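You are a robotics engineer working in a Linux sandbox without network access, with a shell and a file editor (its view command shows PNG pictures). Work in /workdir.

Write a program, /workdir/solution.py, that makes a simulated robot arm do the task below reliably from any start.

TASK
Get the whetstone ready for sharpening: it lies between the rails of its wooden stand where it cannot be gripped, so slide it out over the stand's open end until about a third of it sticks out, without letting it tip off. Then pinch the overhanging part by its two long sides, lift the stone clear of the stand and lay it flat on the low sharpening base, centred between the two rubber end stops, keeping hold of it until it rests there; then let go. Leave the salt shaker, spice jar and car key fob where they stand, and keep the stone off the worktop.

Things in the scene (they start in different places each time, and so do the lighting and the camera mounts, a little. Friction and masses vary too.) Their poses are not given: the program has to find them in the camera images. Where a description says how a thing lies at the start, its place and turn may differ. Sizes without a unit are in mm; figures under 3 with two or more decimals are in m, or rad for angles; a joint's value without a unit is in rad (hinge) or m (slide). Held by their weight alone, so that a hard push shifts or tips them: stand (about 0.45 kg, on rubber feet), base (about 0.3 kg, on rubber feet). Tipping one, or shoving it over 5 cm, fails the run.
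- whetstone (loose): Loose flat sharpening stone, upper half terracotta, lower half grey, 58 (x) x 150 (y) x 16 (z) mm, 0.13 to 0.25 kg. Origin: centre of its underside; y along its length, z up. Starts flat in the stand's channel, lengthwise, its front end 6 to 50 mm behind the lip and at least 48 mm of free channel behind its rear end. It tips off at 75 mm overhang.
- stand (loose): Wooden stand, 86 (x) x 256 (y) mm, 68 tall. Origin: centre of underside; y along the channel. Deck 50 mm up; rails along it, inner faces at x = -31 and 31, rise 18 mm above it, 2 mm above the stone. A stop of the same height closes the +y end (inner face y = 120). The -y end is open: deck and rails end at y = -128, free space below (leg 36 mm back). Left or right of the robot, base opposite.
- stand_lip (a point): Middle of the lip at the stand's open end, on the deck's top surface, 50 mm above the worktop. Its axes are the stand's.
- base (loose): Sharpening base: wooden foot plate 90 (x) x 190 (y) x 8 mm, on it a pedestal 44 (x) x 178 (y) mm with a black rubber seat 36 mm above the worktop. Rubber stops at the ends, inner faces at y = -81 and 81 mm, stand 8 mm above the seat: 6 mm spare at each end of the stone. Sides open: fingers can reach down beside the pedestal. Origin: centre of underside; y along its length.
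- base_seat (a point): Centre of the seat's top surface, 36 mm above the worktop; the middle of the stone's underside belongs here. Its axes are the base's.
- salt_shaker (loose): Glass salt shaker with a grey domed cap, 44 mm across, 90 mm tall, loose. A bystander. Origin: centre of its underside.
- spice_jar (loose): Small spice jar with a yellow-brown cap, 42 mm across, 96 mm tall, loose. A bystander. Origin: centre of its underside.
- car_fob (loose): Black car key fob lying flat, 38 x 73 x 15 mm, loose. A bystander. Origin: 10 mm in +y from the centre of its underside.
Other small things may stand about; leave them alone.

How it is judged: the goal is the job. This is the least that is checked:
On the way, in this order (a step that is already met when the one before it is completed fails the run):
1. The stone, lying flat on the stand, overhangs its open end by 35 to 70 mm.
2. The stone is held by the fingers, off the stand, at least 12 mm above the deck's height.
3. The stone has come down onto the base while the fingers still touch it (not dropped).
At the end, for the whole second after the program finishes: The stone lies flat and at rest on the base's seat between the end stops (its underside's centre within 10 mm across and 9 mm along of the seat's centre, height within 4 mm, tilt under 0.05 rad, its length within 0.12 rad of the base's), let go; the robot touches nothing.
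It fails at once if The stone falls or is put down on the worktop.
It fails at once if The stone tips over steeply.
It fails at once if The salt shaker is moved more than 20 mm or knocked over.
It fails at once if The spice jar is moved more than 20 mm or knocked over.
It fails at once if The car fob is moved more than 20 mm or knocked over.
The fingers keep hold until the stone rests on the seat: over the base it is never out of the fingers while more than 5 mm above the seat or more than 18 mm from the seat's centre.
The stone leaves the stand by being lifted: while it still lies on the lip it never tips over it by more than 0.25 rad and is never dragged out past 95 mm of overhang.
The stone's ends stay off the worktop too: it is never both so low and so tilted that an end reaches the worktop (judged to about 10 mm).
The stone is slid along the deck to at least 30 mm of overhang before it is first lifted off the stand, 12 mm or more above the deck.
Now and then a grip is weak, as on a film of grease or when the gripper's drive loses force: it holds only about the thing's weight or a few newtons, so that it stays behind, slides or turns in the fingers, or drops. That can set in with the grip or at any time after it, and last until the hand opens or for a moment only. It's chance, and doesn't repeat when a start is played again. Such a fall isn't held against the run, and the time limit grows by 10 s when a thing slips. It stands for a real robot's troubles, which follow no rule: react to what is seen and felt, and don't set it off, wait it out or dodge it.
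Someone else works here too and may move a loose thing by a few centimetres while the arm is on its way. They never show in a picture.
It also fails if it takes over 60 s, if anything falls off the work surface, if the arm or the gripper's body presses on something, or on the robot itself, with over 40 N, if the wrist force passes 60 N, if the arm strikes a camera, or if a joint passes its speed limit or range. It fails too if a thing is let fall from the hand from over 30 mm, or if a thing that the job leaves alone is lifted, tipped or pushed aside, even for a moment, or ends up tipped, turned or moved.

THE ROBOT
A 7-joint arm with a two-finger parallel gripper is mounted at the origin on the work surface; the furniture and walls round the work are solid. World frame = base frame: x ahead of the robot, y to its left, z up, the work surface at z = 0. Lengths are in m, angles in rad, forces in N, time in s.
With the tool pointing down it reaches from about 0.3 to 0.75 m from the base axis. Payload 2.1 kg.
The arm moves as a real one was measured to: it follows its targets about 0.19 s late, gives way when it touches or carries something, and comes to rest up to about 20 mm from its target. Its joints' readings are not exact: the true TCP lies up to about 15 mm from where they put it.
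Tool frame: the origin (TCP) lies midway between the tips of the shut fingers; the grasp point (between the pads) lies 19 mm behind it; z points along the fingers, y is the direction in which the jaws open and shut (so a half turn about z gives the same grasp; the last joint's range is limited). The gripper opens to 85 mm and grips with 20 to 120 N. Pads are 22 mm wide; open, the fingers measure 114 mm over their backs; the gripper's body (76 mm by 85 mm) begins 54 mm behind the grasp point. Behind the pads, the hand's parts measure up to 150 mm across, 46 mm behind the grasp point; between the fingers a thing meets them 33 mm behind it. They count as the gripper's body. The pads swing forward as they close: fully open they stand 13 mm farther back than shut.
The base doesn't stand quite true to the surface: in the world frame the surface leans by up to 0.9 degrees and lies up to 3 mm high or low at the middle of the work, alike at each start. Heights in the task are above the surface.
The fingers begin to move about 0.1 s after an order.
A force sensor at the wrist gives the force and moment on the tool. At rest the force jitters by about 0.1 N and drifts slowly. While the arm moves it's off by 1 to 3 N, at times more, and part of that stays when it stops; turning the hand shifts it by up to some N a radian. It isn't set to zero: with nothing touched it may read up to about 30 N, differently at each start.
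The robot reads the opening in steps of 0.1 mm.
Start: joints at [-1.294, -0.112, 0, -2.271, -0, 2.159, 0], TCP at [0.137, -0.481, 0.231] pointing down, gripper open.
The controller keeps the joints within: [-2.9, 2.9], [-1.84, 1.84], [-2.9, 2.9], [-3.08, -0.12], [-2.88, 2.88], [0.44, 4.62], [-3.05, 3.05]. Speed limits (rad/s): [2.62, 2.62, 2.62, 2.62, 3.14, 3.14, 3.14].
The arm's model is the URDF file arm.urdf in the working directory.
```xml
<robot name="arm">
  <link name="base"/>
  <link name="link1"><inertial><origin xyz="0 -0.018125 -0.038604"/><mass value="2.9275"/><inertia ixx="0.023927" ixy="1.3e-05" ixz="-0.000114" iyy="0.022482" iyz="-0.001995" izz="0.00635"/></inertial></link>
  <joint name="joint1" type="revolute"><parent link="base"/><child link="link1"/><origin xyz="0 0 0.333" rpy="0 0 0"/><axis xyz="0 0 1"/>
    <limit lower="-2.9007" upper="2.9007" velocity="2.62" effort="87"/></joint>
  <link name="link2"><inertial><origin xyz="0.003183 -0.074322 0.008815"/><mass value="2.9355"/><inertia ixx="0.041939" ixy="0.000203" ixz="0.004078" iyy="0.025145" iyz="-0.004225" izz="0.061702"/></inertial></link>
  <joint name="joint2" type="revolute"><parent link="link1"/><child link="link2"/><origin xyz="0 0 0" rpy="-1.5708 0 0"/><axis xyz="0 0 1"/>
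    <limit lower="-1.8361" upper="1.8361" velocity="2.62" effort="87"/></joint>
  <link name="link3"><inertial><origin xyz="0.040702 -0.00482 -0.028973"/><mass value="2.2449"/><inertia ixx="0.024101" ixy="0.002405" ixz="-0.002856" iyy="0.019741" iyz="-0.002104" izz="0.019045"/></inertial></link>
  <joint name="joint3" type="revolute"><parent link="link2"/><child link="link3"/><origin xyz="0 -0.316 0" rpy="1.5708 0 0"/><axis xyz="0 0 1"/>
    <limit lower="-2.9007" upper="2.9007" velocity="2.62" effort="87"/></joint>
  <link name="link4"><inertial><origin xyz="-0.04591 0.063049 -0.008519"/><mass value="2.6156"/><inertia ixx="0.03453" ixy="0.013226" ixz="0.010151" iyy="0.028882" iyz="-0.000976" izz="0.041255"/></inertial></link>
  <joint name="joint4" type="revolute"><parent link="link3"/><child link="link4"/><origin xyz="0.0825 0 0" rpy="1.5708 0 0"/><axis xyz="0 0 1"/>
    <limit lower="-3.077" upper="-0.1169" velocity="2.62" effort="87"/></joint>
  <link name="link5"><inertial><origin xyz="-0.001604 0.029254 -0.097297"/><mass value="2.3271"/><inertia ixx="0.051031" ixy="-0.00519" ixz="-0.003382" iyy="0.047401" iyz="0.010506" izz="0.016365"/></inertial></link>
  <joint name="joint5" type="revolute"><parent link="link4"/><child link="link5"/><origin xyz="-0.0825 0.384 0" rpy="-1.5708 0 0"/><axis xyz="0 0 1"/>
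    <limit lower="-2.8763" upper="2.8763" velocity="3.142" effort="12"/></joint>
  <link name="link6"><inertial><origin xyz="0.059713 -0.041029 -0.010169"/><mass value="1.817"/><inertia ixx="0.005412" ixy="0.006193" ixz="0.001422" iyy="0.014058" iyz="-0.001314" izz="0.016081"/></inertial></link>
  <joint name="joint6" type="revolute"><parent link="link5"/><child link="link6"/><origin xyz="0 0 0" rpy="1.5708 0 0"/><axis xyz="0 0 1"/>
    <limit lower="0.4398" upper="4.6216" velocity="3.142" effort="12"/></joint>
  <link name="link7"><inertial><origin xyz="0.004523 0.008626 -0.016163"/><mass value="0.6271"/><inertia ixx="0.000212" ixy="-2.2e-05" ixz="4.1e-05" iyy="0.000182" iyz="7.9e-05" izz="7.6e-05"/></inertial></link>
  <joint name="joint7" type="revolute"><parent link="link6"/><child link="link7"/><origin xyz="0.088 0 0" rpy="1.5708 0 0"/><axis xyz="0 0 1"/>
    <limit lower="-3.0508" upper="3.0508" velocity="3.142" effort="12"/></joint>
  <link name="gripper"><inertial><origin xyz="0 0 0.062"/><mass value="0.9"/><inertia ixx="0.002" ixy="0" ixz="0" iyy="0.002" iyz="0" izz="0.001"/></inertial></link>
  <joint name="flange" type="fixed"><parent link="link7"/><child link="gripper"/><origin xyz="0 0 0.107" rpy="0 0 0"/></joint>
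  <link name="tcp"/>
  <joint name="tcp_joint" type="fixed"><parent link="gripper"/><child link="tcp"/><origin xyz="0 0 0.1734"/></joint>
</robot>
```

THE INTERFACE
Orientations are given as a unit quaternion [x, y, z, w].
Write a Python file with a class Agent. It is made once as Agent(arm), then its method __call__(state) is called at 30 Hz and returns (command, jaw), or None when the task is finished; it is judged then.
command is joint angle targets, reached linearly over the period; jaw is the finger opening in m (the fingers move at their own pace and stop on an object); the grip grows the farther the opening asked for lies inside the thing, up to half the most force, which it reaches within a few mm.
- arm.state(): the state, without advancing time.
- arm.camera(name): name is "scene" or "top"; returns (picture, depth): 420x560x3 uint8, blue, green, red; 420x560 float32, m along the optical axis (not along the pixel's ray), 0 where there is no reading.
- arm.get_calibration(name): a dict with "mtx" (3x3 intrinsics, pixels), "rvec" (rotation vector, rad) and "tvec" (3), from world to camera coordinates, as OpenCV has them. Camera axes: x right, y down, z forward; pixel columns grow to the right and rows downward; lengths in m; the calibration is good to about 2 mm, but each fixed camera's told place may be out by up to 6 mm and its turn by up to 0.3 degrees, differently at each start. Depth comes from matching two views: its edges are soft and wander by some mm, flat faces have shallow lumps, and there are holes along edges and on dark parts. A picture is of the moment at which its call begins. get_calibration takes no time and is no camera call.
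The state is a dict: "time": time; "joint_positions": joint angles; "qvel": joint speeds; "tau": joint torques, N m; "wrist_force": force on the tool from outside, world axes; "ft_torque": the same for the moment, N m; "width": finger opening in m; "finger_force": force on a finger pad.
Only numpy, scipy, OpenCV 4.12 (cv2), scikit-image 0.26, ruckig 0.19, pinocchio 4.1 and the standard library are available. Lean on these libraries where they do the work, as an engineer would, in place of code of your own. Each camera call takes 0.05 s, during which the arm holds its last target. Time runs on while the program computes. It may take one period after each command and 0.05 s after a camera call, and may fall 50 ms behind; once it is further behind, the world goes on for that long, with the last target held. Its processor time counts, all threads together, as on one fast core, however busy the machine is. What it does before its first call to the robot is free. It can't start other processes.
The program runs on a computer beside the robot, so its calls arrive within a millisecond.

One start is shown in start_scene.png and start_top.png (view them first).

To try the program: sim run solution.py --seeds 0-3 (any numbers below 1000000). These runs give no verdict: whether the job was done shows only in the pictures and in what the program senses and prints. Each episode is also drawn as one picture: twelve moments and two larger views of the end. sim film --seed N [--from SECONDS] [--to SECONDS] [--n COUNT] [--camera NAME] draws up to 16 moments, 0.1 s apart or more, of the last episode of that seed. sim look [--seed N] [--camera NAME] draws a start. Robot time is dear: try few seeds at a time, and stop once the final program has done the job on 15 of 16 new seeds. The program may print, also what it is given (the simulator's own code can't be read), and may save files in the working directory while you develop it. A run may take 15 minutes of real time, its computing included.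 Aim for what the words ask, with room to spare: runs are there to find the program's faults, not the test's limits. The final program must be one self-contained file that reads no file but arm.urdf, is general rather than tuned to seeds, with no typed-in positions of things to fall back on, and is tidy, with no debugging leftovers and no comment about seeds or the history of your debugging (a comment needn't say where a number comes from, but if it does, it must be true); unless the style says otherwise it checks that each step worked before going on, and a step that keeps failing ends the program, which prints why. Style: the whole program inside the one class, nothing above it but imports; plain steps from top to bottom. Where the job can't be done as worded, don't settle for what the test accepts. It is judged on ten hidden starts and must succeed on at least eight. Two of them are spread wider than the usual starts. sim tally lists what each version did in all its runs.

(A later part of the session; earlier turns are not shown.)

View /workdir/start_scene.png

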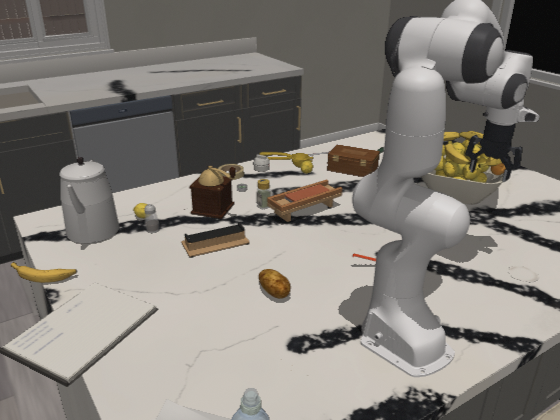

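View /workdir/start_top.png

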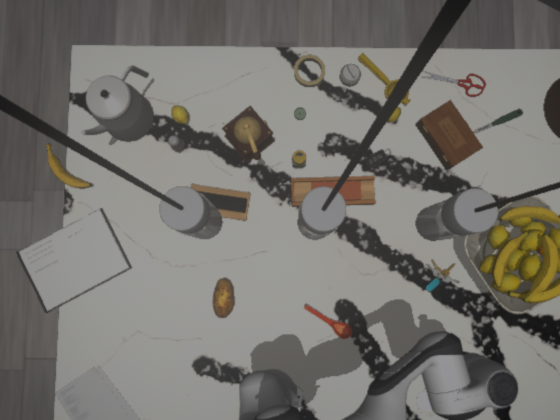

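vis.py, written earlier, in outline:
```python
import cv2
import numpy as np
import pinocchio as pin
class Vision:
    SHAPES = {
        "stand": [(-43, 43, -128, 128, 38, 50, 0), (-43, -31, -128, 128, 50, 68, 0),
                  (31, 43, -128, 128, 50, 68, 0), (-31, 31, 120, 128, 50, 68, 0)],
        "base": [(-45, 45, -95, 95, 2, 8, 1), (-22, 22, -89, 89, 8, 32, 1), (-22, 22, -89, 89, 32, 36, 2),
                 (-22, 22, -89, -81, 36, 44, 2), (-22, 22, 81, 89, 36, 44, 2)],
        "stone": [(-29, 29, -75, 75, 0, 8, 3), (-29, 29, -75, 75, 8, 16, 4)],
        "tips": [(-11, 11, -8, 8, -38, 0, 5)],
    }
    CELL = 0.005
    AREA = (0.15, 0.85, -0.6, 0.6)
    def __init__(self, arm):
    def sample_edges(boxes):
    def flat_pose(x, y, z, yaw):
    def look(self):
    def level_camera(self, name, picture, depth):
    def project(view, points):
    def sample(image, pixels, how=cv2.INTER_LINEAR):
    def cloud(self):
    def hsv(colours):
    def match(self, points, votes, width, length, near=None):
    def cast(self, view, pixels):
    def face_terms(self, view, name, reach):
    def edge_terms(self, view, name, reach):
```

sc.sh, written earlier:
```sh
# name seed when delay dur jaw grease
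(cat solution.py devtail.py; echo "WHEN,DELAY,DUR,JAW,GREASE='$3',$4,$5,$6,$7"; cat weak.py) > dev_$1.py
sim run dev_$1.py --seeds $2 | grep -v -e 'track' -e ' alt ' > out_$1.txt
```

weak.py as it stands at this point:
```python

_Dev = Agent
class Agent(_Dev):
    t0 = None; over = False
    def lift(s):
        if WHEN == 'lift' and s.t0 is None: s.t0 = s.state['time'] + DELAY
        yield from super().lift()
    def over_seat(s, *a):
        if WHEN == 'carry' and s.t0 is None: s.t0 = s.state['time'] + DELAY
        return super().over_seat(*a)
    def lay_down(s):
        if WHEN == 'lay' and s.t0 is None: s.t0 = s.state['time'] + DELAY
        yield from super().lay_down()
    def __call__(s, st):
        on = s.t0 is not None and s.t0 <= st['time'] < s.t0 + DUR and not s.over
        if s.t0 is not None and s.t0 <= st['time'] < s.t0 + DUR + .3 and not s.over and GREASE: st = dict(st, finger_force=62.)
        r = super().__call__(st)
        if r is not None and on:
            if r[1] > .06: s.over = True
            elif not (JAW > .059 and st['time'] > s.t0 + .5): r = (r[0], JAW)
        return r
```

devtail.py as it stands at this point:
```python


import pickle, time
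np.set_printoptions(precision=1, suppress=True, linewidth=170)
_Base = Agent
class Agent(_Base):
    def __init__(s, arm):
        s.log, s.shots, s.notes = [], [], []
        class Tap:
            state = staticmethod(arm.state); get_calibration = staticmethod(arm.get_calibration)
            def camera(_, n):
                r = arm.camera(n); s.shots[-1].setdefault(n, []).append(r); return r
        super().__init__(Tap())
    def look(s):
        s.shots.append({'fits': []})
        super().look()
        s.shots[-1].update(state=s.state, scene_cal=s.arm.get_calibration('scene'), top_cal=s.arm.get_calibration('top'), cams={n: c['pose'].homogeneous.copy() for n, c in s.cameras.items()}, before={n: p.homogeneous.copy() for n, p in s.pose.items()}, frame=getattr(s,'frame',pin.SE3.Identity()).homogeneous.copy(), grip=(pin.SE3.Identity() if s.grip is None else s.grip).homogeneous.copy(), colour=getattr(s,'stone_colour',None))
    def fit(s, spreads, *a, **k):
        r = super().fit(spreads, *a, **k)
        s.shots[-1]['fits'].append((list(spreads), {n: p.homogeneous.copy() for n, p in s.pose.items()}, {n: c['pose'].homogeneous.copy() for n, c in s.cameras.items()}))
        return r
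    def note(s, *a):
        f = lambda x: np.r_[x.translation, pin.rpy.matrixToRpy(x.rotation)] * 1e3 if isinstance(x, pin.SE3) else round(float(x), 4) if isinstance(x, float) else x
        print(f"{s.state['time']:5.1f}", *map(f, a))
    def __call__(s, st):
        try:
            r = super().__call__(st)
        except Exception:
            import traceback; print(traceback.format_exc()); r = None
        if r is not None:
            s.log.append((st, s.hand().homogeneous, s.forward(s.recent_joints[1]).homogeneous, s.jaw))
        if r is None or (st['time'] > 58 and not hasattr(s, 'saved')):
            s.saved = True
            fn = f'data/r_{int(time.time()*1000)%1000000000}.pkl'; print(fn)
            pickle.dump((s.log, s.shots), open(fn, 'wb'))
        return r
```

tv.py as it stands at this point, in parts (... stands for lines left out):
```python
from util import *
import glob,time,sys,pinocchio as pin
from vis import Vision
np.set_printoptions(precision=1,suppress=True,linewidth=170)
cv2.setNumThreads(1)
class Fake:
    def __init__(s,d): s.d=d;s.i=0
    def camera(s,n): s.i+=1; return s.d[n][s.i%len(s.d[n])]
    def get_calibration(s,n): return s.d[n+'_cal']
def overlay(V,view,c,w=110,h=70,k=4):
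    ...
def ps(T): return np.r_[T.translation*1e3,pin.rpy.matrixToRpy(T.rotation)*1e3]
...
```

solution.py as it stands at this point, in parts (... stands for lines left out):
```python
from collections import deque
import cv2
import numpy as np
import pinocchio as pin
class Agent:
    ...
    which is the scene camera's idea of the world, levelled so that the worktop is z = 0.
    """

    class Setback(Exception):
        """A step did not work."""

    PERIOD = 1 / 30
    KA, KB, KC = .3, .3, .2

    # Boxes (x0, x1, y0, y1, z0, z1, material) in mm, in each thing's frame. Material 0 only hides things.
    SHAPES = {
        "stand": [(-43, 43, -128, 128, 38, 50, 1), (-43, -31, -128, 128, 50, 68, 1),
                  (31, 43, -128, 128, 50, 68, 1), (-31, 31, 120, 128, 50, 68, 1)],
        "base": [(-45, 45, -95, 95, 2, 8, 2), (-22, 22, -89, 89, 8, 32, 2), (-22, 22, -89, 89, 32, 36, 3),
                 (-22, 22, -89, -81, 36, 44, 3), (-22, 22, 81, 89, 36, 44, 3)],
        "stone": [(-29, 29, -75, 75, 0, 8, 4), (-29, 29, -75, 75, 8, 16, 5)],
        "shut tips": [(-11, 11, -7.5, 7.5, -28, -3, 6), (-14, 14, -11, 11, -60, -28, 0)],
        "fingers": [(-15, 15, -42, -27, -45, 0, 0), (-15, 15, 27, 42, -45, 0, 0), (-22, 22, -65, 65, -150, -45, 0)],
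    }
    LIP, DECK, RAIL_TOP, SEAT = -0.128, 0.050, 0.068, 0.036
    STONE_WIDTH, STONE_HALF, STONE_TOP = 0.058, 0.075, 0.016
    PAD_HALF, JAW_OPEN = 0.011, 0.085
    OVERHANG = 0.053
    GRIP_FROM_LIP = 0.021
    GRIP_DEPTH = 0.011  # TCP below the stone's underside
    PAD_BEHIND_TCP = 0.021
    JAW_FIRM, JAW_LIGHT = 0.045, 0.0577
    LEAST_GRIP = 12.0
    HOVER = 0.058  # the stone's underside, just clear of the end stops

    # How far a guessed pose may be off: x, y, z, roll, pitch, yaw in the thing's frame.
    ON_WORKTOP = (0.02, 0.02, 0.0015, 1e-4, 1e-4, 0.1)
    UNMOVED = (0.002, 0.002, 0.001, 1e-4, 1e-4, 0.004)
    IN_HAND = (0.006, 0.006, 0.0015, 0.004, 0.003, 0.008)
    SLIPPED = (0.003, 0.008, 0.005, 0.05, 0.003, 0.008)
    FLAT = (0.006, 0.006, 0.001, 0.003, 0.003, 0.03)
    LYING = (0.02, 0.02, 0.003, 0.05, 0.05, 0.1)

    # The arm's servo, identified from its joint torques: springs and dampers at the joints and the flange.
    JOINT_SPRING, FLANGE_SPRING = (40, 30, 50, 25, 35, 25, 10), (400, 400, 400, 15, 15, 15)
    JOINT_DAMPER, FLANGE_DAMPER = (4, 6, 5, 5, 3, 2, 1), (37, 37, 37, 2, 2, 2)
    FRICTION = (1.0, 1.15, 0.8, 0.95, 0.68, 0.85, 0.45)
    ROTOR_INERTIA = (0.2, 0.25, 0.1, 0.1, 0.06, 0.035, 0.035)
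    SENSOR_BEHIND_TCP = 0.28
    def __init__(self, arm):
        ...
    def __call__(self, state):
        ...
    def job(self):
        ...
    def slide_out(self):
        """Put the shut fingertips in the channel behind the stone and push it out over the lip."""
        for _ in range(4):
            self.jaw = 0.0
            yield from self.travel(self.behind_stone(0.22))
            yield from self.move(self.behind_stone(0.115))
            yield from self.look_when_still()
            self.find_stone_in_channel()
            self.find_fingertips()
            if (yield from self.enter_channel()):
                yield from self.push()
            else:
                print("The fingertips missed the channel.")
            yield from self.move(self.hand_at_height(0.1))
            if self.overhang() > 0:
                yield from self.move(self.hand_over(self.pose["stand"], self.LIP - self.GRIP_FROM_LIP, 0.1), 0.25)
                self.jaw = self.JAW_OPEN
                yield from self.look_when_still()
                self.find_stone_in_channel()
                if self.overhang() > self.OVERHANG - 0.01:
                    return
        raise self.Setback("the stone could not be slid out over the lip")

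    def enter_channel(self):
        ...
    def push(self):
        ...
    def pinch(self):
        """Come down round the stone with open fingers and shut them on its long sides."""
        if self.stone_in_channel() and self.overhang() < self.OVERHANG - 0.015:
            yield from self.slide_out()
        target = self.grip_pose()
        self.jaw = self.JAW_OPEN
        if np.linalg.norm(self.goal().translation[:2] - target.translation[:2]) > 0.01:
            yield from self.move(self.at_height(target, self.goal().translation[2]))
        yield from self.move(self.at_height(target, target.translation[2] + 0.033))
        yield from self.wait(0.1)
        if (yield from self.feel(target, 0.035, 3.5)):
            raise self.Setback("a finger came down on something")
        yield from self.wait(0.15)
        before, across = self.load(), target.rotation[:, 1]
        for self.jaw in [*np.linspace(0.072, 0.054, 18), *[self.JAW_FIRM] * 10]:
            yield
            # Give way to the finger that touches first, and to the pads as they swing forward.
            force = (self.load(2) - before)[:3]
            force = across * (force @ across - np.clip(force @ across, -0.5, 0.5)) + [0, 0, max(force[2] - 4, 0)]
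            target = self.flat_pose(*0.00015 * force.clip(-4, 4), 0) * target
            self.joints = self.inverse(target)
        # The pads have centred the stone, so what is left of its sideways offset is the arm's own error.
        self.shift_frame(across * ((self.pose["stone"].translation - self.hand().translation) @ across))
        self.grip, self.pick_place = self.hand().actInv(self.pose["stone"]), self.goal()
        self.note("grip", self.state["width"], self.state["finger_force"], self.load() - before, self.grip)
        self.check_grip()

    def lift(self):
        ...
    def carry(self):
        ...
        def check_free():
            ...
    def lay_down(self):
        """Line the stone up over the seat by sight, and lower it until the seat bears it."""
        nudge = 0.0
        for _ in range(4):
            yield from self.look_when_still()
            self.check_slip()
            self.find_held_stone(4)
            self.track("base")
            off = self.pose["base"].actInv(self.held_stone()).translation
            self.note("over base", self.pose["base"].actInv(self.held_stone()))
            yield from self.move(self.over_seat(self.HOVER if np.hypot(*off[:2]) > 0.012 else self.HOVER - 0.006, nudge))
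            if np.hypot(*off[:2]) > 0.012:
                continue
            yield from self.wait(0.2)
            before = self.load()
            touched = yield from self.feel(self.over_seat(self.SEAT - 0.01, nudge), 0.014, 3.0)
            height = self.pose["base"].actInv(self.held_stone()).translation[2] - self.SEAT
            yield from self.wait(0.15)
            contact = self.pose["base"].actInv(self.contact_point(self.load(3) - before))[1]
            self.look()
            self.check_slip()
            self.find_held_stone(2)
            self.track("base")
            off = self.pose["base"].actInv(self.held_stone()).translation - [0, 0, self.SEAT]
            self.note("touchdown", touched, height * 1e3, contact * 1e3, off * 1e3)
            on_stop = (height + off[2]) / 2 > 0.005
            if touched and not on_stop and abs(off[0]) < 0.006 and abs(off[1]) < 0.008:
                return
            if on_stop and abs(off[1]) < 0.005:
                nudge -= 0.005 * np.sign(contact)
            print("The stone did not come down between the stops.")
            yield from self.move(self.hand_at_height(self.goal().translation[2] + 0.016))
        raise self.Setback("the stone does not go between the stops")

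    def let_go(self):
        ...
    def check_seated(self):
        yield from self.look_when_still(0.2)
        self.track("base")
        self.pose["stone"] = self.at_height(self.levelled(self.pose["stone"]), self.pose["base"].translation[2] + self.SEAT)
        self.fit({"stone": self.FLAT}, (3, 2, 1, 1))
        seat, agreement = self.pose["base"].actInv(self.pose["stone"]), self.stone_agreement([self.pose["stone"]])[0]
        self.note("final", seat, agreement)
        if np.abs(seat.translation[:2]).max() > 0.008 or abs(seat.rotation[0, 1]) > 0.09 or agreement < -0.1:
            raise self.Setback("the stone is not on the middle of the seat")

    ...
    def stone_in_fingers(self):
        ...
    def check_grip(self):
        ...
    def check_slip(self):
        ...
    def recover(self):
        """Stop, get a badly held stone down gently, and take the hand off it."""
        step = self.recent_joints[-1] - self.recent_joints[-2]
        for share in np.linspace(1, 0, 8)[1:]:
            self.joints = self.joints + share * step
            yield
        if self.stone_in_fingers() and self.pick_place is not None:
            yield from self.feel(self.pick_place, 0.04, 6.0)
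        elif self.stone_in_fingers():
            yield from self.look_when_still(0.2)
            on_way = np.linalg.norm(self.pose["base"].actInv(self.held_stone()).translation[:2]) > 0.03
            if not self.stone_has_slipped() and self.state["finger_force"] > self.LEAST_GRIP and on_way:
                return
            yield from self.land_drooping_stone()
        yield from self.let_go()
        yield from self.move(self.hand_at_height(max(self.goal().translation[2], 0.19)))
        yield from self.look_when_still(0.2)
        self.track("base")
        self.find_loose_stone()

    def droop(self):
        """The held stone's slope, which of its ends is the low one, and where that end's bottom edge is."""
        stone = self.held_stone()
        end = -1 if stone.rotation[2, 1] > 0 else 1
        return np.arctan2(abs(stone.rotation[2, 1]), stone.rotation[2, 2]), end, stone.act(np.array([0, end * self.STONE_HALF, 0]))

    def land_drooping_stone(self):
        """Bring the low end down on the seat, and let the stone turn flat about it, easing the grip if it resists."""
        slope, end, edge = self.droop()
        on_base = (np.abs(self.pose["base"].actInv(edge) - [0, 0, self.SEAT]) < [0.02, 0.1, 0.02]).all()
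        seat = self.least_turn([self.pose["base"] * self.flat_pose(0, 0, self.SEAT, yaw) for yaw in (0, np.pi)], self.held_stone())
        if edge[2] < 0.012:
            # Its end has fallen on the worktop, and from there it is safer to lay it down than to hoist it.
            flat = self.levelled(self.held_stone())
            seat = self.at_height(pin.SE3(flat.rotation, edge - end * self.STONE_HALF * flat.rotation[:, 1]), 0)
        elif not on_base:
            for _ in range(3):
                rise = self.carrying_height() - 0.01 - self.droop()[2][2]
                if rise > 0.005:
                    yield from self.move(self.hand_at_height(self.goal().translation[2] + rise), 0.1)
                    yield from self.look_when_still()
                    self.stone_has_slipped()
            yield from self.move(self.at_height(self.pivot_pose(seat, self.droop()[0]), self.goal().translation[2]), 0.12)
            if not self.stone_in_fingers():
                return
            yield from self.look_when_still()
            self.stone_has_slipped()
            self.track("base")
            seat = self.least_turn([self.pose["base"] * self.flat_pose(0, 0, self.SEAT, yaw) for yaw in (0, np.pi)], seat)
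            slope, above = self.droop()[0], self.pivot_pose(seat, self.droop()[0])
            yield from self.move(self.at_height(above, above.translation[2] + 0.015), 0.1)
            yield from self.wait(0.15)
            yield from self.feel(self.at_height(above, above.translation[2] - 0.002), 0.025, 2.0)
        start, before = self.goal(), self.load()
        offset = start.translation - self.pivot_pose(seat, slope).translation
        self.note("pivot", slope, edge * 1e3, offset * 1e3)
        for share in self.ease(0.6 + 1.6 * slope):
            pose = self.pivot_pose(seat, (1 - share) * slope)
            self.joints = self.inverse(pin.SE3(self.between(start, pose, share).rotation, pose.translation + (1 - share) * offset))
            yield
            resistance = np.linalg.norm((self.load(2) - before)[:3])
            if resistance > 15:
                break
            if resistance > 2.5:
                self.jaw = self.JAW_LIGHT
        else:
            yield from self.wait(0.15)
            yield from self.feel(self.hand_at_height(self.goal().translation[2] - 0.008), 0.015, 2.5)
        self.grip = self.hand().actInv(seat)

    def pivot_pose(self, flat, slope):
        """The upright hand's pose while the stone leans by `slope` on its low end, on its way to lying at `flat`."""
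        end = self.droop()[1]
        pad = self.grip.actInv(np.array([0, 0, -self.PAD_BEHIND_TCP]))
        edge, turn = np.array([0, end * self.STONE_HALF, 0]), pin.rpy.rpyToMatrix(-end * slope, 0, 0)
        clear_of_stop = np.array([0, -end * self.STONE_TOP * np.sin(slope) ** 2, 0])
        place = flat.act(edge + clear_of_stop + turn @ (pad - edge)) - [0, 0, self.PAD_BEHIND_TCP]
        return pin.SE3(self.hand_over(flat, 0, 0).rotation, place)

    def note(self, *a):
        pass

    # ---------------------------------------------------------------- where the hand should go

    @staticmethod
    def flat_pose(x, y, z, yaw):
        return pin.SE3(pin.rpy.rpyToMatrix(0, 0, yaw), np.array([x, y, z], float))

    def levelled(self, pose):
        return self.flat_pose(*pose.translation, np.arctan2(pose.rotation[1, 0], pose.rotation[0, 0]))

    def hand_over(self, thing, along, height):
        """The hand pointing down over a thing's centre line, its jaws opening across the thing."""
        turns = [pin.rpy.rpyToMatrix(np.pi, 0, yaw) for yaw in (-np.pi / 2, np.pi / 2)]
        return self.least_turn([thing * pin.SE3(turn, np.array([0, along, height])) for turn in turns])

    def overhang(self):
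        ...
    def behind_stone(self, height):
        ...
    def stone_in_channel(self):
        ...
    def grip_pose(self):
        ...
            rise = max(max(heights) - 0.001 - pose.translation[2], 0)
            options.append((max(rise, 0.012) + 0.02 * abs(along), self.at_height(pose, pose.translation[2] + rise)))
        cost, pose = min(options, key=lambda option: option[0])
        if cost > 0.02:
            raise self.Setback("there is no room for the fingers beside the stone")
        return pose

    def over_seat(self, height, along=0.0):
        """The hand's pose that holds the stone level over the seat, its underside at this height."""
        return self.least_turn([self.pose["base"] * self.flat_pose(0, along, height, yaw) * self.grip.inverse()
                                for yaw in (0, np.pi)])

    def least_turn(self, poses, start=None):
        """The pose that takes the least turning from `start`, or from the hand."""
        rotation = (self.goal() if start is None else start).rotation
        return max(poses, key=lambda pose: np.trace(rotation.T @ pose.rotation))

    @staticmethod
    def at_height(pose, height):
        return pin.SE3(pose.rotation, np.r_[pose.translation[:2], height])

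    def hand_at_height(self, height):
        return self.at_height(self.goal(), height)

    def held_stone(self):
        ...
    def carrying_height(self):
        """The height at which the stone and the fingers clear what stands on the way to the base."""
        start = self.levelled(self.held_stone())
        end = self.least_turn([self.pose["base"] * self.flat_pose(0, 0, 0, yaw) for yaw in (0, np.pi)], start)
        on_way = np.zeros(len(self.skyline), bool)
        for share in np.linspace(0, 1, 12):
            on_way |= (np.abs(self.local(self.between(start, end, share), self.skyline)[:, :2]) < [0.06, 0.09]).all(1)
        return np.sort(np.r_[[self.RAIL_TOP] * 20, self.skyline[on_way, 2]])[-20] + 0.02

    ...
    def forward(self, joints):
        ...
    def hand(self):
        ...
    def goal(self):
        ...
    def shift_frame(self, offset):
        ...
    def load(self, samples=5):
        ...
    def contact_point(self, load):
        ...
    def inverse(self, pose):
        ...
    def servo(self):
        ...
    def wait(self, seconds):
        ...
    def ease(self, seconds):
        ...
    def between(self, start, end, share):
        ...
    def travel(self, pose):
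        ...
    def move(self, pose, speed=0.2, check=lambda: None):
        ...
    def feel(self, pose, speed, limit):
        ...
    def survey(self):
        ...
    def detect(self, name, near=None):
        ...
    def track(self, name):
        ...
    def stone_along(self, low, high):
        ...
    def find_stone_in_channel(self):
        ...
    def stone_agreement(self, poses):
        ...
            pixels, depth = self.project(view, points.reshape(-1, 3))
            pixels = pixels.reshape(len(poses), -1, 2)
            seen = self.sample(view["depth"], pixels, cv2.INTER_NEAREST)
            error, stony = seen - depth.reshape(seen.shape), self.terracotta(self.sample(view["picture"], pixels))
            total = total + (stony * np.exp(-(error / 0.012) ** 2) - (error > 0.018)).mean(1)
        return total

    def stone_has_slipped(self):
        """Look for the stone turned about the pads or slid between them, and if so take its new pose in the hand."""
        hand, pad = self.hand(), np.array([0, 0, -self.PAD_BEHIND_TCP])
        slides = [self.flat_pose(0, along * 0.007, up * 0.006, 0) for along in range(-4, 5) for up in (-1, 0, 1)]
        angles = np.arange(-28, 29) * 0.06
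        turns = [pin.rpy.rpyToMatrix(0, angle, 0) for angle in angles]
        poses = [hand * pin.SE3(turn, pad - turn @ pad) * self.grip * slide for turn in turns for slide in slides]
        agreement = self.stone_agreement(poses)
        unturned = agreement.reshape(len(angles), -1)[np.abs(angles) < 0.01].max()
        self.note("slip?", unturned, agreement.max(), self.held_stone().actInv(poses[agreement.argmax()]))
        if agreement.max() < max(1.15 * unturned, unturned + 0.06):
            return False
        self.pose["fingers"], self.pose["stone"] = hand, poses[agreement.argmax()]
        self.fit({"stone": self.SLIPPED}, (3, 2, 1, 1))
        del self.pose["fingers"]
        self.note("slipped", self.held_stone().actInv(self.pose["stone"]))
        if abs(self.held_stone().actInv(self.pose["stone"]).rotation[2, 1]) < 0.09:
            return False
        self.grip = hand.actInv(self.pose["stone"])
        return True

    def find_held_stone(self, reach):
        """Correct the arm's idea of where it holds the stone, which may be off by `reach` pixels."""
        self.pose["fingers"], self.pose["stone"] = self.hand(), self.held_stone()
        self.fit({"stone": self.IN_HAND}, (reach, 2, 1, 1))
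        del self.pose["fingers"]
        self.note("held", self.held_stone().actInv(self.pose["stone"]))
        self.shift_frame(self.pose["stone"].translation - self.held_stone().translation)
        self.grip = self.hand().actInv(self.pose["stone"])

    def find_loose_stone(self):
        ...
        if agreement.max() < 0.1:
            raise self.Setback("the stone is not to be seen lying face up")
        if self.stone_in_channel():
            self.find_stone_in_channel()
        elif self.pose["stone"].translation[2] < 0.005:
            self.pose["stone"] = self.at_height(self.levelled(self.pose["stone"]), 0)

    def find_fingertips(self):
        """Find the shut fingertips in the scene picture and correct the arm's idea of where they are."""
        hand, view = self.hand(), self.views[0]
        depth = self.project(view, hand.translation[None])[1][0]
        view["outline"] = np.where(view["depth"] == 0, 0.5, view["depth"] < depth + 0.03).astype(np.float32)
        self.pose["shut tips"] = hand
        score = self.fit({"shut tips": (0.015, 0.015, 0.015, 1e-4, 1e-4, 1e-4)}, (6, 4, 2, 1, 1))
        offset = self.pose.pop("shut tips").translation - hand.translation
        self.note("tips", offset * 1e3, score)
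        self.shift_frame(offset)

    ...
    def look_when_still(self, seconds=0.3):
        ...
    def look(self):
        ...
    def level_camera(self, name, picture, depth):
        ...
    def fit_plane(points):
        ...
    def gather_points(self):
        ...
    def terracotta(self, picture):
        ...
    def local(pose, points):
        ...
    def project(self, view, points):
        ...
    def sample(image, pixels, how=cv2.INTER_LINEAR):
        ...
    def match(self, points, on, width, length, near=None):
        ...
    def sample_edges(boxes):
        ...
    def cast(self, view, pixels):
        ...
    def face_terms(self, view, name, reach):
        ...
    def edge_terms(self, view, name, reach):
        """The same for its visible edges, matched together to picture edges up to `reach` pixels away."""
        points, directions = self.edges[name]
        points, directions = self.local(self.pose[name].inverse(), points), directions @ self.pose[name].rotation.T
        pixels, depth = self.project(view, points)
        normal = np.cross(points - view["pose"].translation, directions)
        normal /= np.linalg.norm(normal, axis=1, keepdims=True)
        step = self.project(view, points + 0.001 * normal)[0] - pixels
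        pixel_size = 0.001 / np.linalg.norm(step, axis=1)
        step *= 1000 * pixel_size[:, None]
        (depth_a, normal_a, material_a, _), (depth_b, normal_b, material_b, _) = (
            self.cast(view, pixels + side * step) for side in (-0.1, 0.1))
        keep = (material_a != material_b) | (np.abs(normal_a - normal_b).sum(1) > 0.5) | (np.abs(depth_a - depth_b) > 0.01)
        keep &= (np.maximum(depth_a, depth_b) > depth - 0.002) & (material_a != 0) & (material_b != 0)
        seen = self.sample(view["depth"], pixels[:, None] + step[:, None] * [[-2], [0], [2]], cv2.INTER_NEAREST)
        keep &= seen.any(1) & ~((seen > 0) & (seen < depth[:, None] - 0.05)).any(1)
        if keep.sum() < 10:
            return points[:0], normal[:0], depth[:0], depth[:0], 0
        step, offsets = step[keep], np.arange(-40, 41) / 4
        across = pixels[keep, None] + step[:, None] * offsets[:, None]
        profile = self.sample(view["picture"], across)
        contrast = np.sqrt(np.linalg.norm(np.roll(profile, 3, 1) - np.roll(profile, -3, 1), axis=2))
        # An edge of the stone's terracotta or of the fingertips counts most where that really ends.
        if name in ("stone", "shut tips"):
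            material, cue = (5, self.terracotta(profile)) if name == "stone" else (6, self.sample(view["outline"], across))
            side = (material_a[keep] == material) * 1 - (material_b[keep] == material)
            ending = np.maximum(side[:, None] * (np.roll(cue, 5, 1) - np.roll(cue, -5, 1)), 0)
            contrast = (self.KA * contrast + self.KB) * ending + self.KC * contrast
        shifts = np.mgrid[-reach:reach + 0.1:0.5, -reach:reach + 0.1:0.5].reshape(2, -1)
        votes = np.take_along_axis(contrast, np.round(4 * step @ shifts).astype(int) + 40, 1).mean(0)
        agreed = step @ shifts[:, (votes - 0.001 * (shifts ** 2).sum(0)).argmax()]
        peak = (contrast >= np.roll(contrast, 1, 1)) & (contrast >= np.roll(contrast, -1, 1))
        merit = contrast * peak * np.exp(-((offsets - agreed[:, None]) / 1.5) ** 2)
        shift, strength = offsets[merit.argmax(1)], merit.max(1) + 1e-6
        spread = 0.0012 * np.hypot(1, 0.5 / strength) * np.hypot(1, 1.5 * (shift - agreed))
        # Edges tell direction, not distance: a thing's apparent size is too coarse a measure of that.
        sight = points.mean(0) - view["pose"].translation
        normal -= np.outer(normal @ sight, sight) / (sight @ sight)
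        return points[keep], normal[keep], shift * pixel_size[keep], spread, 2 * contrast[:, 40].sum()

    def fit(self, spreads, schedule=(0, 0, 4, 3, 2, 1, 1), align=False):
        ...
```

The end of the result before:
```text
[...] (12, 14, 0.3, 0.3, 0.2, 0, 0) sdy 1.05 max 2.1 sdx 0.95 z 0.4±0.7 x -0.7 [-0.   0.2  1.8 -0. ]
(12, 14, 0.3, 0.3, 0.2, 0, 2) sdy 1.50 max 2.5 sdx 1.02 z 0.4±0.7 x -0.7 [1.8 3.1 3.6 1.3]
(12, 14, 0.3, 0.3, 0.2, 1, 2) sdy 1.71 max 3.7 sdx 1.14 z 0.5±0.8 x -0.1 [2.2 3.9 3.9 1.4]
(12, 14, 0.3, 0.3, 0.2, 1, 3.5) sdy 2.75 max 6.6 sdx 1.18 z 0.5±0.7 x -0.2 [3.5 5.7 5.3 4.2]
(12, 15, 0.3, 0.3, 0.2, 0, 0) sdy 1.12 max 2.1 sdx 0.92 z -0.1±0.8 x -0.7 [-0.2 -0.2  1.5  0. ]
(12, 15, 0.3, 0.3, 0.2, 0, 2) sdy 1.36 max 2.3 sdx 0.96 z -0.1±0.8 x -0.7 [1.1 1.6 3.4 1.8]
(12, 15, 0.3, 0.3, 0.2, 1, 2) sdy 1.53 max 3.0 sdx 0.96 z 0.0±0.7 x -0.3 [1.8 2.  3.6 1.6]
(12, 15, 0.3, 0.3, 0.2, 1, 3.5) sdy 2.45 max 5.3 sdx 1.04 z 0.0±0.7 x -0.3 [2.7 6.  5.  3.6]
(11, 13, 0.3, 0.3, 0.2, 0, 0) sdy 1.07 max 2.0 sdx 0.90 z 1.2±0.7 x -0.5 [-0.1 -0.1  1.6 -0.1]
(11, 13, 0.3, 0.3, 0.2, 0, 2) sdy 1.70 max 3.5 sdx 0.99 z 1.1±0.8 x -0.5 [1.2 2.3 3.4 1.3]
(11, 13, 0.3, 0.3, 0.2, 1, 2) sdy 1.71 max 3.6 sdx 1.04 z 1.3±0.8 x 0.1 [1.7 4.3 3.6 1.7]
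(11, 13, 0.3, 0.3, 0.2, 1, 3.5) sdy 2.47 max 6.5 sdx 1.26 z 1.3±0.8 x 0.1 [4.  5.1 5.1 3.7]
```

```bash
cd /workdir; python3 - <<'E'
exec(open('ed.py').read())
rep('contrast = (self.KA * contrast + self.KB) * ending + self.KC * contrast','contrast = 0.3 * (contrast + 1) * ending + 0.2 * contrast')
rep('    KA, KB, KC = .3, .3, .2\n','')
rep('"stone": [(-29, 29, -75, 75, 0, 8, 4), (-29, 29, -75, 75, 8, 16, 5)],','''# In the pictures the stone's terracotta shows as a thinner, slightly lower layer than it measures.
        "stone": [(-29, 29, -75, 75, 0, 11.5, 4), (-29, 29, -75, 75, 11.5, 14.5, 5)],''')
sub('''            on_stop = (height''','''            print("The stone did not come''','''            if touched and height < 0.0045 and abs(off[0]) < 0.006 and abs(off[1]) < 0.01:
                return
            if height >= 0.0045 and abs(off[1]) < 0.012:
                nudge -= 0.005 * np.sign(contact)  # away from the stop that it has landed on
''')
save()
s=open('weak.py').read()
s=s.replace("        r = super().__call__(st)\n","        r = super().__call__(st)\n").replace("and GREASE: st =","and GREASE:\n            if int(st['time']*30)%15==0: print('   real force',round(st['finger_force'],2))\n            st =")
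s+='''    def look(s):
        f = s.state['finger_force']; super().look(); s.state = dict(s.state, finger_force=f)
'''
open('weak.py','w').write(s)
E
sh sc.sh B 17 carry .8 99 .05824 1;  sh sc.sh E 18 lay 0 99 .05824 1; tail -n +1 out_[BE].txt
```

```text
==> out_B.txt <==
seed 17: stopped at 38.39 s: the program stopped with an error, or used up its computing time (38.39 s, 1.86 s of it while the program computed)
  peaks (forces smoothed over 0.04 s; joint_speed as a share of its limit): {'wrist_N': 6.66, 'joint_speed': 0.59}
  printed:
    Traceback (most recent call last):
      File "/workdir/dev_B.py", line 977, in __call__
        r = super().__call__(st)
      File "/workdir/dev_B.py", line 956, in __call__
        pickle.dump((s.log, s.shots), open(fn, 'wb'))
        ~~~~~~~~~~~^^^^^^^^^^^^^^^^^^^^^^^^^^^^^^^^^^
    OSError: [Errno 27] File too large
      4.8 overhang -20.0
      4.8 tips [-7.8 11.  -5.3] 20.8874
      7.4 deck True 3.6846
     10.4 pushed 53.088
     13.2 overhang 48.0
     16.4 grip 0.057 62.8844 [ 0.   0.4  2.1  0.1 -0.1 -0. ] [  -47.8     0.    -10.   3140.8    -3.1 -1571.6]
     17.4 slip? 0.727 0.727 [ 0. -0. -6.  0.  0. -0.]
     17.4 carry 0.0986
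       real force 9.41
       real force 1.08
       real force 0.0
       real force 0.0
     20.8 slip? -0.5237 0.4176 [   0.   -17.6  -11.8 -180.     0.1   -0.6]
     20.8 slipped [  13.   -17.6  -16.  -101.1   -1.9   -6.3]
    Setback: the stone has slipped in the fingers.
       real force 0.14
     21.5 slip? 0.6587 0.7027 [-0.   1.7 -4.  60.   0.3  0.1]
     21.5 pivot 0.0994 [478.6   3.6  34. ] [ 13.7 -17.   -1.5]
       real force 0.21
       real force 0.79
       real force 1.09
     25.6 loose [466.6 -58.8  36.1  17.2 -42.7  21.1] [466.4 -58.8  36.1  16.8 -25.   20.7] [84.  86.9]
     30.3 grip 0.057 65.8636 [-0.5 -0.1 -0.9  0.   0.1  0. ] [    0.3     0.    -11.1  3139.9     0.9 -1571.8]
     31.3 slip? 0.6183 0.6183 [ 0.  0.  0. -0.  0.  0.]
     31.3 carry 0.088
     33.7 slip? 0.5923 0.5923 [-0.  7. -0. -0.  0.  0.]
     33.7 held [11.1 -0.1 -1.   3.9  0.2 -5.8]
     33.7 over base [ 10.7  -1.   55.5   4.1   1.1 -10.6]
     36.1 slip? 0.4799 0.4799 [ 0.  0.  0. -0.  0.  0.]
     36.1 held [-1.5 -0.4  0.7  2.4 -0.2 -1. ]
     36.1 touchdown True -0.1784 59.0416 [-1.6  0.4  1.9]
     38.4 final [ -2.8   1.1  37.4  -0.   -2.9 -29.9] 0.7123
    The stone lies on the base.
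    data/r_225240854.pkl
seed 17 drawn, picture: /workdir/pics/film_29_17.png
1 run

==> out_E.txt <==
seed 18: stopped at 35.29 s: the program stopped with an error, or used up its computing time (35.29 s, 2.52 s of it while the program computed)
  peaks (forces smoothed over 0.04 s; joint_speed as a share of its limit): {'wrist_N': 11.98, 'joint_speed': 0.62}; upsets: ['base was moved 35 mm at 18.4 s']
  printed:
    Traceback (most recent call last):
      File "/workdir/dev_E.py", line 977, in __call__
        r = super().__call__(st)
      File "/workdir/dev_E.py", line 956, in __call__
        pickle.dump((s.log, s.shots), open(fn, 'wb'))
        ~~~~~~~~~~~^^^^^^^^^^^^^^^^^^^^^^^^^^^^^^^^^^
    OSError: [Errno 27] File too large
      4.3 overhang -19.0
      4.3 tips [-5.6  4.5 -8.4] 18.0894
      6.5 deck True -4.1472
      9.4 pushed 52.6969
     12.2 overhang 49.0
     15.4 grip 0.057 63.3891 [-0.2  0.  -0.2  0.   0.1  0. ] [  -46.7    -0.    -10.4 -3141.4    -0.3 -1570.6]
     16.3 slip? 0.6766 0.6766 [ 0.  0. -6. -0.  0.  0.]
     16.3 carry 0.0988
       real force 63.58
       real force 63.58
     20.4 slip? 0.2983 0.6917 [   0.    -9.5   -6.9 -180.    -0.    -0. ]
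     20.4 slipped [  -1.5   -7.2   -4.7 -180.5   -1.    -1.9]
    Setback: the stone has slipped in the fingers.
       real force 4.44
       real force 4.45
     21.0 slip? 0.765 0.765 [ 0.  7. -6. -0.  0. -0.]
     21.0 pivot 0.1816 [519.8 216.7  41.9] [-1.2 -8.   3.7]
       real force 1.83
       real force 1.51
       real force 7.84
       real force 7.82
     25.2 loose [540.8 137.4  28.6   8.8  -5.2  75.4] [ 499.8  144.2    7.2   24.  -190.3    5.3] [-60.9  90.1]
    Setback: there is no room for the fingers beside the stone.
     27.7 loose [ 499.1  144.4    7.4   24.2 -165.5    5. ] [ 500.6  144.6    8.3    9.2 -294.9   65.7] [93.  91.4]
    Setback: there is no room for the fingers beside the stone.
     30.2 loose [ 499.9  144.1    6.7   21.5 -157.9    8.2] [ 502.5  144.     7.1   22.2 -232.2   22.2] [92.7 90.3]
    Setback: there is no room for the fingers beside the stone.
     32.8 loose [ 498.2  145.3    8.6   25.  -175.3   11.3] [ 499.7  145.4    9.1   23.3 -229.    23.8] [86.2 85.6]
    Setback: there is no room for the fingers beside the stone.
     35.3 loose [ 500.2  144.4    7.7   21.8 -189.8   10.5] [ 501.5  143.9    7.4    8.7 -290.4   61.9] [91.6 91.8]
    Giving up: the stone could not be laid on the base in five tries.
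    data/r_225296327.pkl
seed 18 drawn, picture: /workdir/pics/film_30_18.png
1 run
```

```bash
cd /workdir; rm -f data/r_225240854.pkl data/r_225296327.pkl; ulimit -f; du -sh data; sim film --seed 18 --from 19.6 --to 25.6 --n 12 --camera scene
```

```text
unlimited
933M	data
picture: /workdir/pics/part_0_18.png
```

View /workdir/pics/part_0_18.png

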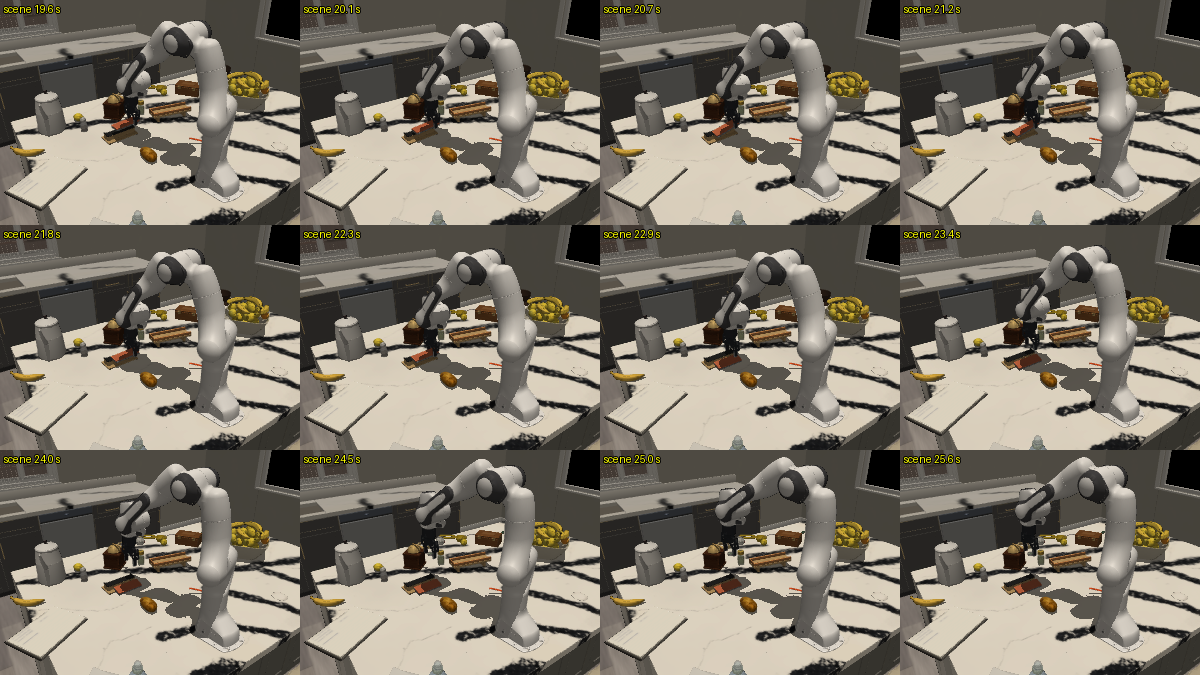

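```bash
cd /workdir; python3 - <<'E'
exec(open('ed.py').read())
rep('''            yield from self.look_when_still(0.2)
            on_way =''','''            yield from self.look_when_still(0.2)
            slipped = self.stone_has_slipped()
            self.track("base")
            on_way =''')
rep('if not self.stone_has_slipped() and self.state','if not slipped and self.state')
rep('''        yield from self.move(self.hand_at_height(max(self.goal().translation[2], 0.19)))
        yield from self.look_when_still(0.2)
        self.track("base")
        self.find_loose_stone()
''','''        self.jaw = 0.0
        yield from self.move(self.hand_at_height(max(self.goal().translation[2], 0.17)))
        yield from self.look_when_still()
        self.track("base")
        self.find_loose_stone()
        self.find_fingertips(0.002)
''')
rep('''            self.find_fingertips()''','''            self.find_fingertips(0.015)''')
rep('def find_fingertips(self)','def find_fingertips(self, height_spread)')
rep('(0.015, 0.015, 0.015, 1e-4','(0.015, 0.015, height_spread, 1e-4')
rep('self.find_held_stone(4)','self.find_held_stone(6)')
rep('(reach, 2, 1, 1)','(reach, 3, 2, 1, 1)')
rep('''        self.grip = hand.actInv(self.pose["stone"])
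        return True''','''        self.adopt_grip()
        return True''')
rep('''        # The pads have centred the stone, so what is left of its sideways offset is the arm's own error.
        self.shift_frame(across * ((self.pose["stone"].translation - self.hand().translation) @ across))
        self.grip, self.pick_place = self.hand().actInv(self.pose["stone"]), self.goal()
''','''        self.adopt_grip()
        self.pick_place = self.goal()
''')
rep('''    def stone_has_slipped(self)''','''    def adopt_grip(self):
        """Take the stone's seen pose as its pose in the hand. The pads centre it, so a sideways offset is the arm's."""
        hand = self.hand()
        self.shift_frame(hand.rotation[:, 1] * hand.actInv(self.pose["stone"]).translation[1])
        self.grip = self.hand().actInv(self.pose["stone"])

    def stone_has_slipped(self)''')
rep('''        self.pose["fingers"], self.pose["stone"] = hand, poses[agreement.argmax()]
        self.fit({"stone": self.SLIPPED}, (3, 2, 1, 1))''','''        self.pose["fingers"], self.pose["stone"] = hand, poses[agreement.argmax()]
        self.fit({"stone": self.SLIPPED}, (4, 3, 2, 1, 1))''')
rep('''        hand, pad = self.hand(), np.array([0, 0, -self.PAD_BEHIND_TCP])
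''','''        hand, pad = self.hand(), np.array([0, 0, -self.PAD_BEHIND_TCP])
        self.pose["stone"] = self.held_stone()
''')
rep('SLIPPED = (0.003,','SLIPPED = (0.006,')
sub('    def land_drooping_stone','    def pivot_pose','''    def land_drooping_stone(self):
        """Get the low end on to the seat, then let the stone turn flat about it."""
        _, end, edge = self.droop()
        if edge[2] < 0.012:
            print("The stone's end has fallen on the worktop; laying it down there is safer than hoisting it.")
            level = self.levelled(self.held_stone())
            flat = self.at_height(pin.SE3(level.rotation, edge - end * self.STONE_HALF * level.rotation[:, 1]), 0)
            yield from self.turn_flat(flat)
            return
        if not (np.abs(self.pose["base"].actInv(edge) - [0, 0, self.SEAT]) < [0.04, 0.12, 0.015]).all():
            yield from self.bring_over_seat()
        if self.stone_in_fingers():
            yield from self.turn_flat(self.seat_pose())

    def bring_over_seat(self):
        """Hoist the drooping stone clear of things, take it to the base and lower its end on to the seat."""
        for _ in range(3):
            rise = self.carrying_height() - 0.005 - self.droop()[2][2]
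            if rise > 0.01 and self.stone_in_fingers():
                yield from self.move(self.hand_at_height(self.goal().translation[2] + rise), 0.1)
                yield from self.look_when_still()
                self.stone_has_slipped()
        if self.stone_in_fingers():
            above = self.pivot_pose(self.seat_pose(), self.droop()[0])
            yield from self.move(self.at_height(above, self.goal().translation[2]), 0.12)
            yield from self.look_when_still()
        if self.stone_in_fingers():
            self.stone_has_slipped()
            self.track("base")
            down = self.pivot_pose(self.seat_pose(), self.droop()[0])
            yield from self.move(self.at_height(down, down.translation[2] + 0.015), 0.1)
            yield from self.wait(0.15)
            yield from self.feel(down, 0.025, 2.0)

    def turn_flat(self, flat):
        """Swing the hand down about the stone's low end until it lies at `flat`, easing the grip if that resists."""
        start, before, slope = self.goal(), self.load(), self.droop()[0]
        offset = start.translation - self.pivot_pose(flat, slope).translation
        self.note("pivot", slope, self.droop()[2] * 1e3, offset * 1e3)
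        for share in self.ease(0.7 + 1.6 * slope + 15 * np.linalg.norm(offset)):
            pose = self.pivot_pose(flat, (1 - share) * slope)
            left = offset * [(1 - share) ** 2, (1 - share) ** 2, 1 - share]
            self.joints = self.inverse(pin.SE3(self.between(start, pose, share).rotation, pose.translation + left))
            yield
            resistance = np.linalg.norm((self.load(2) - before)[:3])
            if resistance > 15:
                break
            if resistance > 3:
                self.jaw = self.JAW_LIGHT
        else:
            yield from self.wait(0.15)
            yield from self.feel(self.hand_at_height(self.goal().translation[2] - 0.006), 0.015, 2.0)
        self.grip = self.hand().actInv(flat)

''')
rep('''        return self.least_turn([self.pose["base"] * self.flat_pose(0, along, height, yaw) * self.grip.inverse()
                                for yaw in (0, np.pi)])
''','''        return self.seat_pose(height, along) * self.grip.inverse()
''')
rep('''    def over_seat(self''','''    def seat_pose(self, height=SEAT, along=0.0):
        """The held stone's pose on or over the seat, whichever way round takes less turning."""
        poses = [self.pose["base"] * self.flat_pose(0, along, height, yaw) for yaw in (0, np.pi)]
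        return self.least_turn(poses, self.levelled(self.held_stone()))

    def over_seat(self''')
rep('''        start = self.levelled(self.held_stone())
        end = self.least_turn([self.pose["base"] * self.flat_pose(0, 0, 0, yaw) for yaw in (0, np.pi)], start)
''','''        start, end = self.levelled(self.held_stone()), self.seat_pose()
''')
rep('''    def least_turn(self, poses, start=None):
        """The pose that takes the least turning from `start`, or from the hand."""
        rotation = (self.goal() if start is None else start).rotation
        return max(poses, key=lambda pose: np.trace(rotation.T @ pose.rotation))''','''    @staticmethod
    def least_turn(poses, start):
        return max(poses, key=lambda pose: np.trace(start.rotation.T @ pose.rotation))''')
rep('for turn in turns])\n','for turn in turns], self.goal())\n')
save()
s=open('devtail.py').read()
s=s.replace("        s.shots[-1].update(","        for n in ('scene','top'):\n            s.shots[-1][n]=[(s.shots[-1][n][0][0],(s.views[n=='top']['depth']*1e4).clip(0,65000).astype(np.uint16))]\n        s.shots[-1].update(")
open('devtail.py','w').write(s)
s=open('tv.py').read()
s=s.replace("s.i+=1; return s.d[n][s.i%len(s.d[n])]","s.i+=1; a,b=s.d[n][s.i%len(s.d[n])]; return a,(b if b.dtype==np.float32 else (b/1e4).astype(np.float32))")
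open('tv.py','w').write(s)
E
sed -i 's/^from vis import Vision//' tv.py
sh sc.sh E 18 lay 0 99 .05824 1; sh sc.sh B 19 carry .3 99 .05826 1; sh sc.sh C 20 carry .6 .2 .0585 1; tail -n +1 out_[EBC].txt | grep -v 'real f'
```

```text
==> out_B.txt <==
seed 19: ran (27.43 s, 1.33 s of it while the program computed)
  peaks (forces smoothed over 0.04 s; joint_speed as a share of its limit): {'wrist_N': 8.3, 'joint_speed': 0.64}
  printed:
      4.4 overhang -48.0
      4.4 tips [-11.9  20.3  -5.3] 11.4995
      6.7 deck True -2.5003
     10.1 pushed 52.8462
     13.0 overhang 51.0
     16.1 grip 0.0572 62.5156 [-1.3 -0.9  2.8 -0.2  0.4  0.1] [  -46.6     0.     -9.5 -3139.2    -0.2 -1569.8]
     17.1 slip? 0.1457 0.1457 [ 0.  0.  0. -0. -0.  0.]
     17.1 carry 0.0941
     21.1 slip? 0.5289 0.6471 [  0.   -7.8  -2.4 -60.   -0.1  -0. ]
     21.1 slipped [ -7.2  -6.8   0.9 -34.1  -2.2  -0.9]
     21.1 held [-6.6 -5.7 -0.  -3.4 -1.4  3.7]
     21.1 over base [-6.8 -7.9 57.1 -4.9 -0.7  1. ]
     23.7 slip? 0.7079 0.7079 [ 0.  0.  0. -0.  0. -0.]
     23.7 held [-0.4 -0.8  0.3 -2.7 -1.7  7.1]
     23.7 touchdown True -2.218 -43.0974 [-0.4  0.1 -1.1]
     26.0 final [-0.1 -1.9 35.3 -1.6 -3.5 35. ] 0.8006
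    The stone lies on the base.
    data/r_225462220.pkl
seed 19 drawn, picture: /workdir/pics/film_32_19.png
1 run

==> out_C.txt <==
seed 20: ran (43.56 s, 2.16 s of it while the program computed)
  peaks (forces smoothed over 0.04 s; joint_speed as a share of its limit): {'wrist_N': 15.09, 'joint_speed': 0.65}; upsets: ['base was moved 26 mm at 5.9 s']
  printed:
      4.5 overhang -35.0
      4.5 tips [-9.8  2.   3.4] 26.3279
      6.8 deck True -2.2405
     10.1 pushed 52.7392
     13.0 overhang 49.0
     16.1 grip 0.057 64.9888 [ 0.  -0.3  0.7 -0.1  0.1  0. ] [  -47.8     0.    -10.4 -3139.6    -0.6 -1570.4]
     17.1 slip? 0.1378 0.1378 [0. 0. 0. 0. 0. 0.]
     17.1 carry 0.0936
    Setback: the stone has struck something.
     19.4 slip? 0.2862 0.8616 [   0.   -17.5   -7.7 -240.    -0.1   -0.1]
     19.4 slipped [   0.1   -4.7   -9.7 -215.5   -1.2   -7.9]
     20.6 slip? 0.9321 0.9321 [ 0.  0.  0. -0.  0.  0.]
     23.3 slip? 0.6963 0.7698 [  0.   -0.7  -2.8 -60.   -0.5  -0.1]
     25.1 pivot 0.2133 [374.6 228.4  36.9] [-0.   0.   0.1]
     29.5 loose [389.2 149.6  36.9   3.  -39.7 239.1] [389.5 149.4  36.8  14.7 -38.2 252.5] [84.7 82.6]
     29.5 tips [-5.1 -1.2  0.9] 22.7184
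     34.3 grip 0.0569 64.1338 [ 0.9 -0.6  0.3 -0.1 -0.2 -0. ] [    0.1     0.    -10.4  3141.4    -1.1 -1571. ]
     35.2 slip? 0.6728 0.6728 [-0. -7.  0.  0.  0. -0.]
     35.2 carry 0.088
     37.6 slip? 0.6476 0.6518 [  0.    6.4  -0.4 -60.    0.   -0.1]
     37.6 held [-0.3 -0.8 -0.5 -1.4 -0.2 -8.7]
     37.6 over base [ -0.3  -1.1  57.4  -2.4   0.6 -10.3]
     39.9 slip? 0.6896 0.696 [  0.    6.4  -0.4 -60.   -0.5  -0. ]
     39.9 held [ 0.6 -0.6 -0.9 -3.7 -0.5 -7.9]
     39.9 touchdown True -0.0901 38.3938 [ 1.2 -0.9  0.1]
     42.1 final [-0.3 -1.  37.  -2.4 -3.1  6.9] 0.9545
    The stone lies on the base.
    data/r_225524941.pkl
seed 20 drawn, picture: /workdir/pics/film_33_20.png
1 run

==> out_E.txt <==
seed 18: stopped at 32.18 s: the arm or the gripper's body pressed on something with over 40 N (gripper body/arm wrist3 on whetstone_c0) (32.18 s, 1.62 s of it while the program computed)
  peaks (forces smoothed over 0.04 s; joint_speed as a share of its limit): {'wrist_N': 40.58, 'joint_speed': 0.62}; upsets: ['base was moved 35 mm at 18.5 s']
  printed:
      4.3 overhang -19.0
      4.3 tips [-3.3  5.9 -8.4] 11.624
      6.5 deck True -4.0457
      9.4 pushed 52.7519
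     12.3 overhang 50.0
     15.4 grip 0.0569 65.0067 [-0.1 -0.2  0.2 -0.   0.1  0. ] [  -46.     -0.    -10.5  3140.8    -1.  -1571.1]
     16.4 slip? 0.5745 0.6187 [  0.    6.3  -3.2 -60.    0.   -0.1]
     16.4 carry 0.0988
     20.5 slip? 0.1444 0.724 [   0.    -3.8  -10.6 -240.     0.    -0.2]
     20.5 slipped [  -3.    -9.5   -8.  -170.9   -2.    -1. ]
    Setback: the stone has slipped in the fingers.
     21.2 slip? 0.6629 0.7688 [ -0.    6.2  -2.7 -60.   -0.1   0.1]
     21.2 slipped [-0.4  0.1  0.3 -1.  -2.  -0.9]
     21.2 carry 0.088
     23.9 slip? -0.5764 0.0765 [  -0.     0.3  -36.8 -600.    -0.3    0.7]
     23.9 slipped [   2.3    0.9  -36.  -534.9   -1.3   -0.9]
    Setback: the stone has slipped in the fingers.
     24.6 slip? 0.163 0.3411 [  0.   25.4  18.8 300.    0.8  -0.2]
     24.6 slipped [ -2.4  31.6  23.4 393.    1.3  -5.2]
     26.1 slip? -0.9531 -0.1023 [    0.7   -93.8   -86.3 -1320.     -5.1     8.1]
     26.1 slipped [    3.8   -95.6   -99.2 -1323.3    -5.      8.1]
     28.1 slip? -0.8438 -0.4688 [   0.8  -74.8  143.5 1500.     9.7    4. ]
     28.1 slipped [  -6.5  -70.8  142.2 1494.5    9.     4.2]
     29.6 slip? -0.7344 -0.4219 [   1.1  -77.2  181.2 1680.     9.2    4.8]
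     29.6 slipped [  16.1  -89.4  179.7 1675.8    9.3    4.9]
seed 18 drawn, picture: /workdir/pics/film_31_18.png
1 run
```

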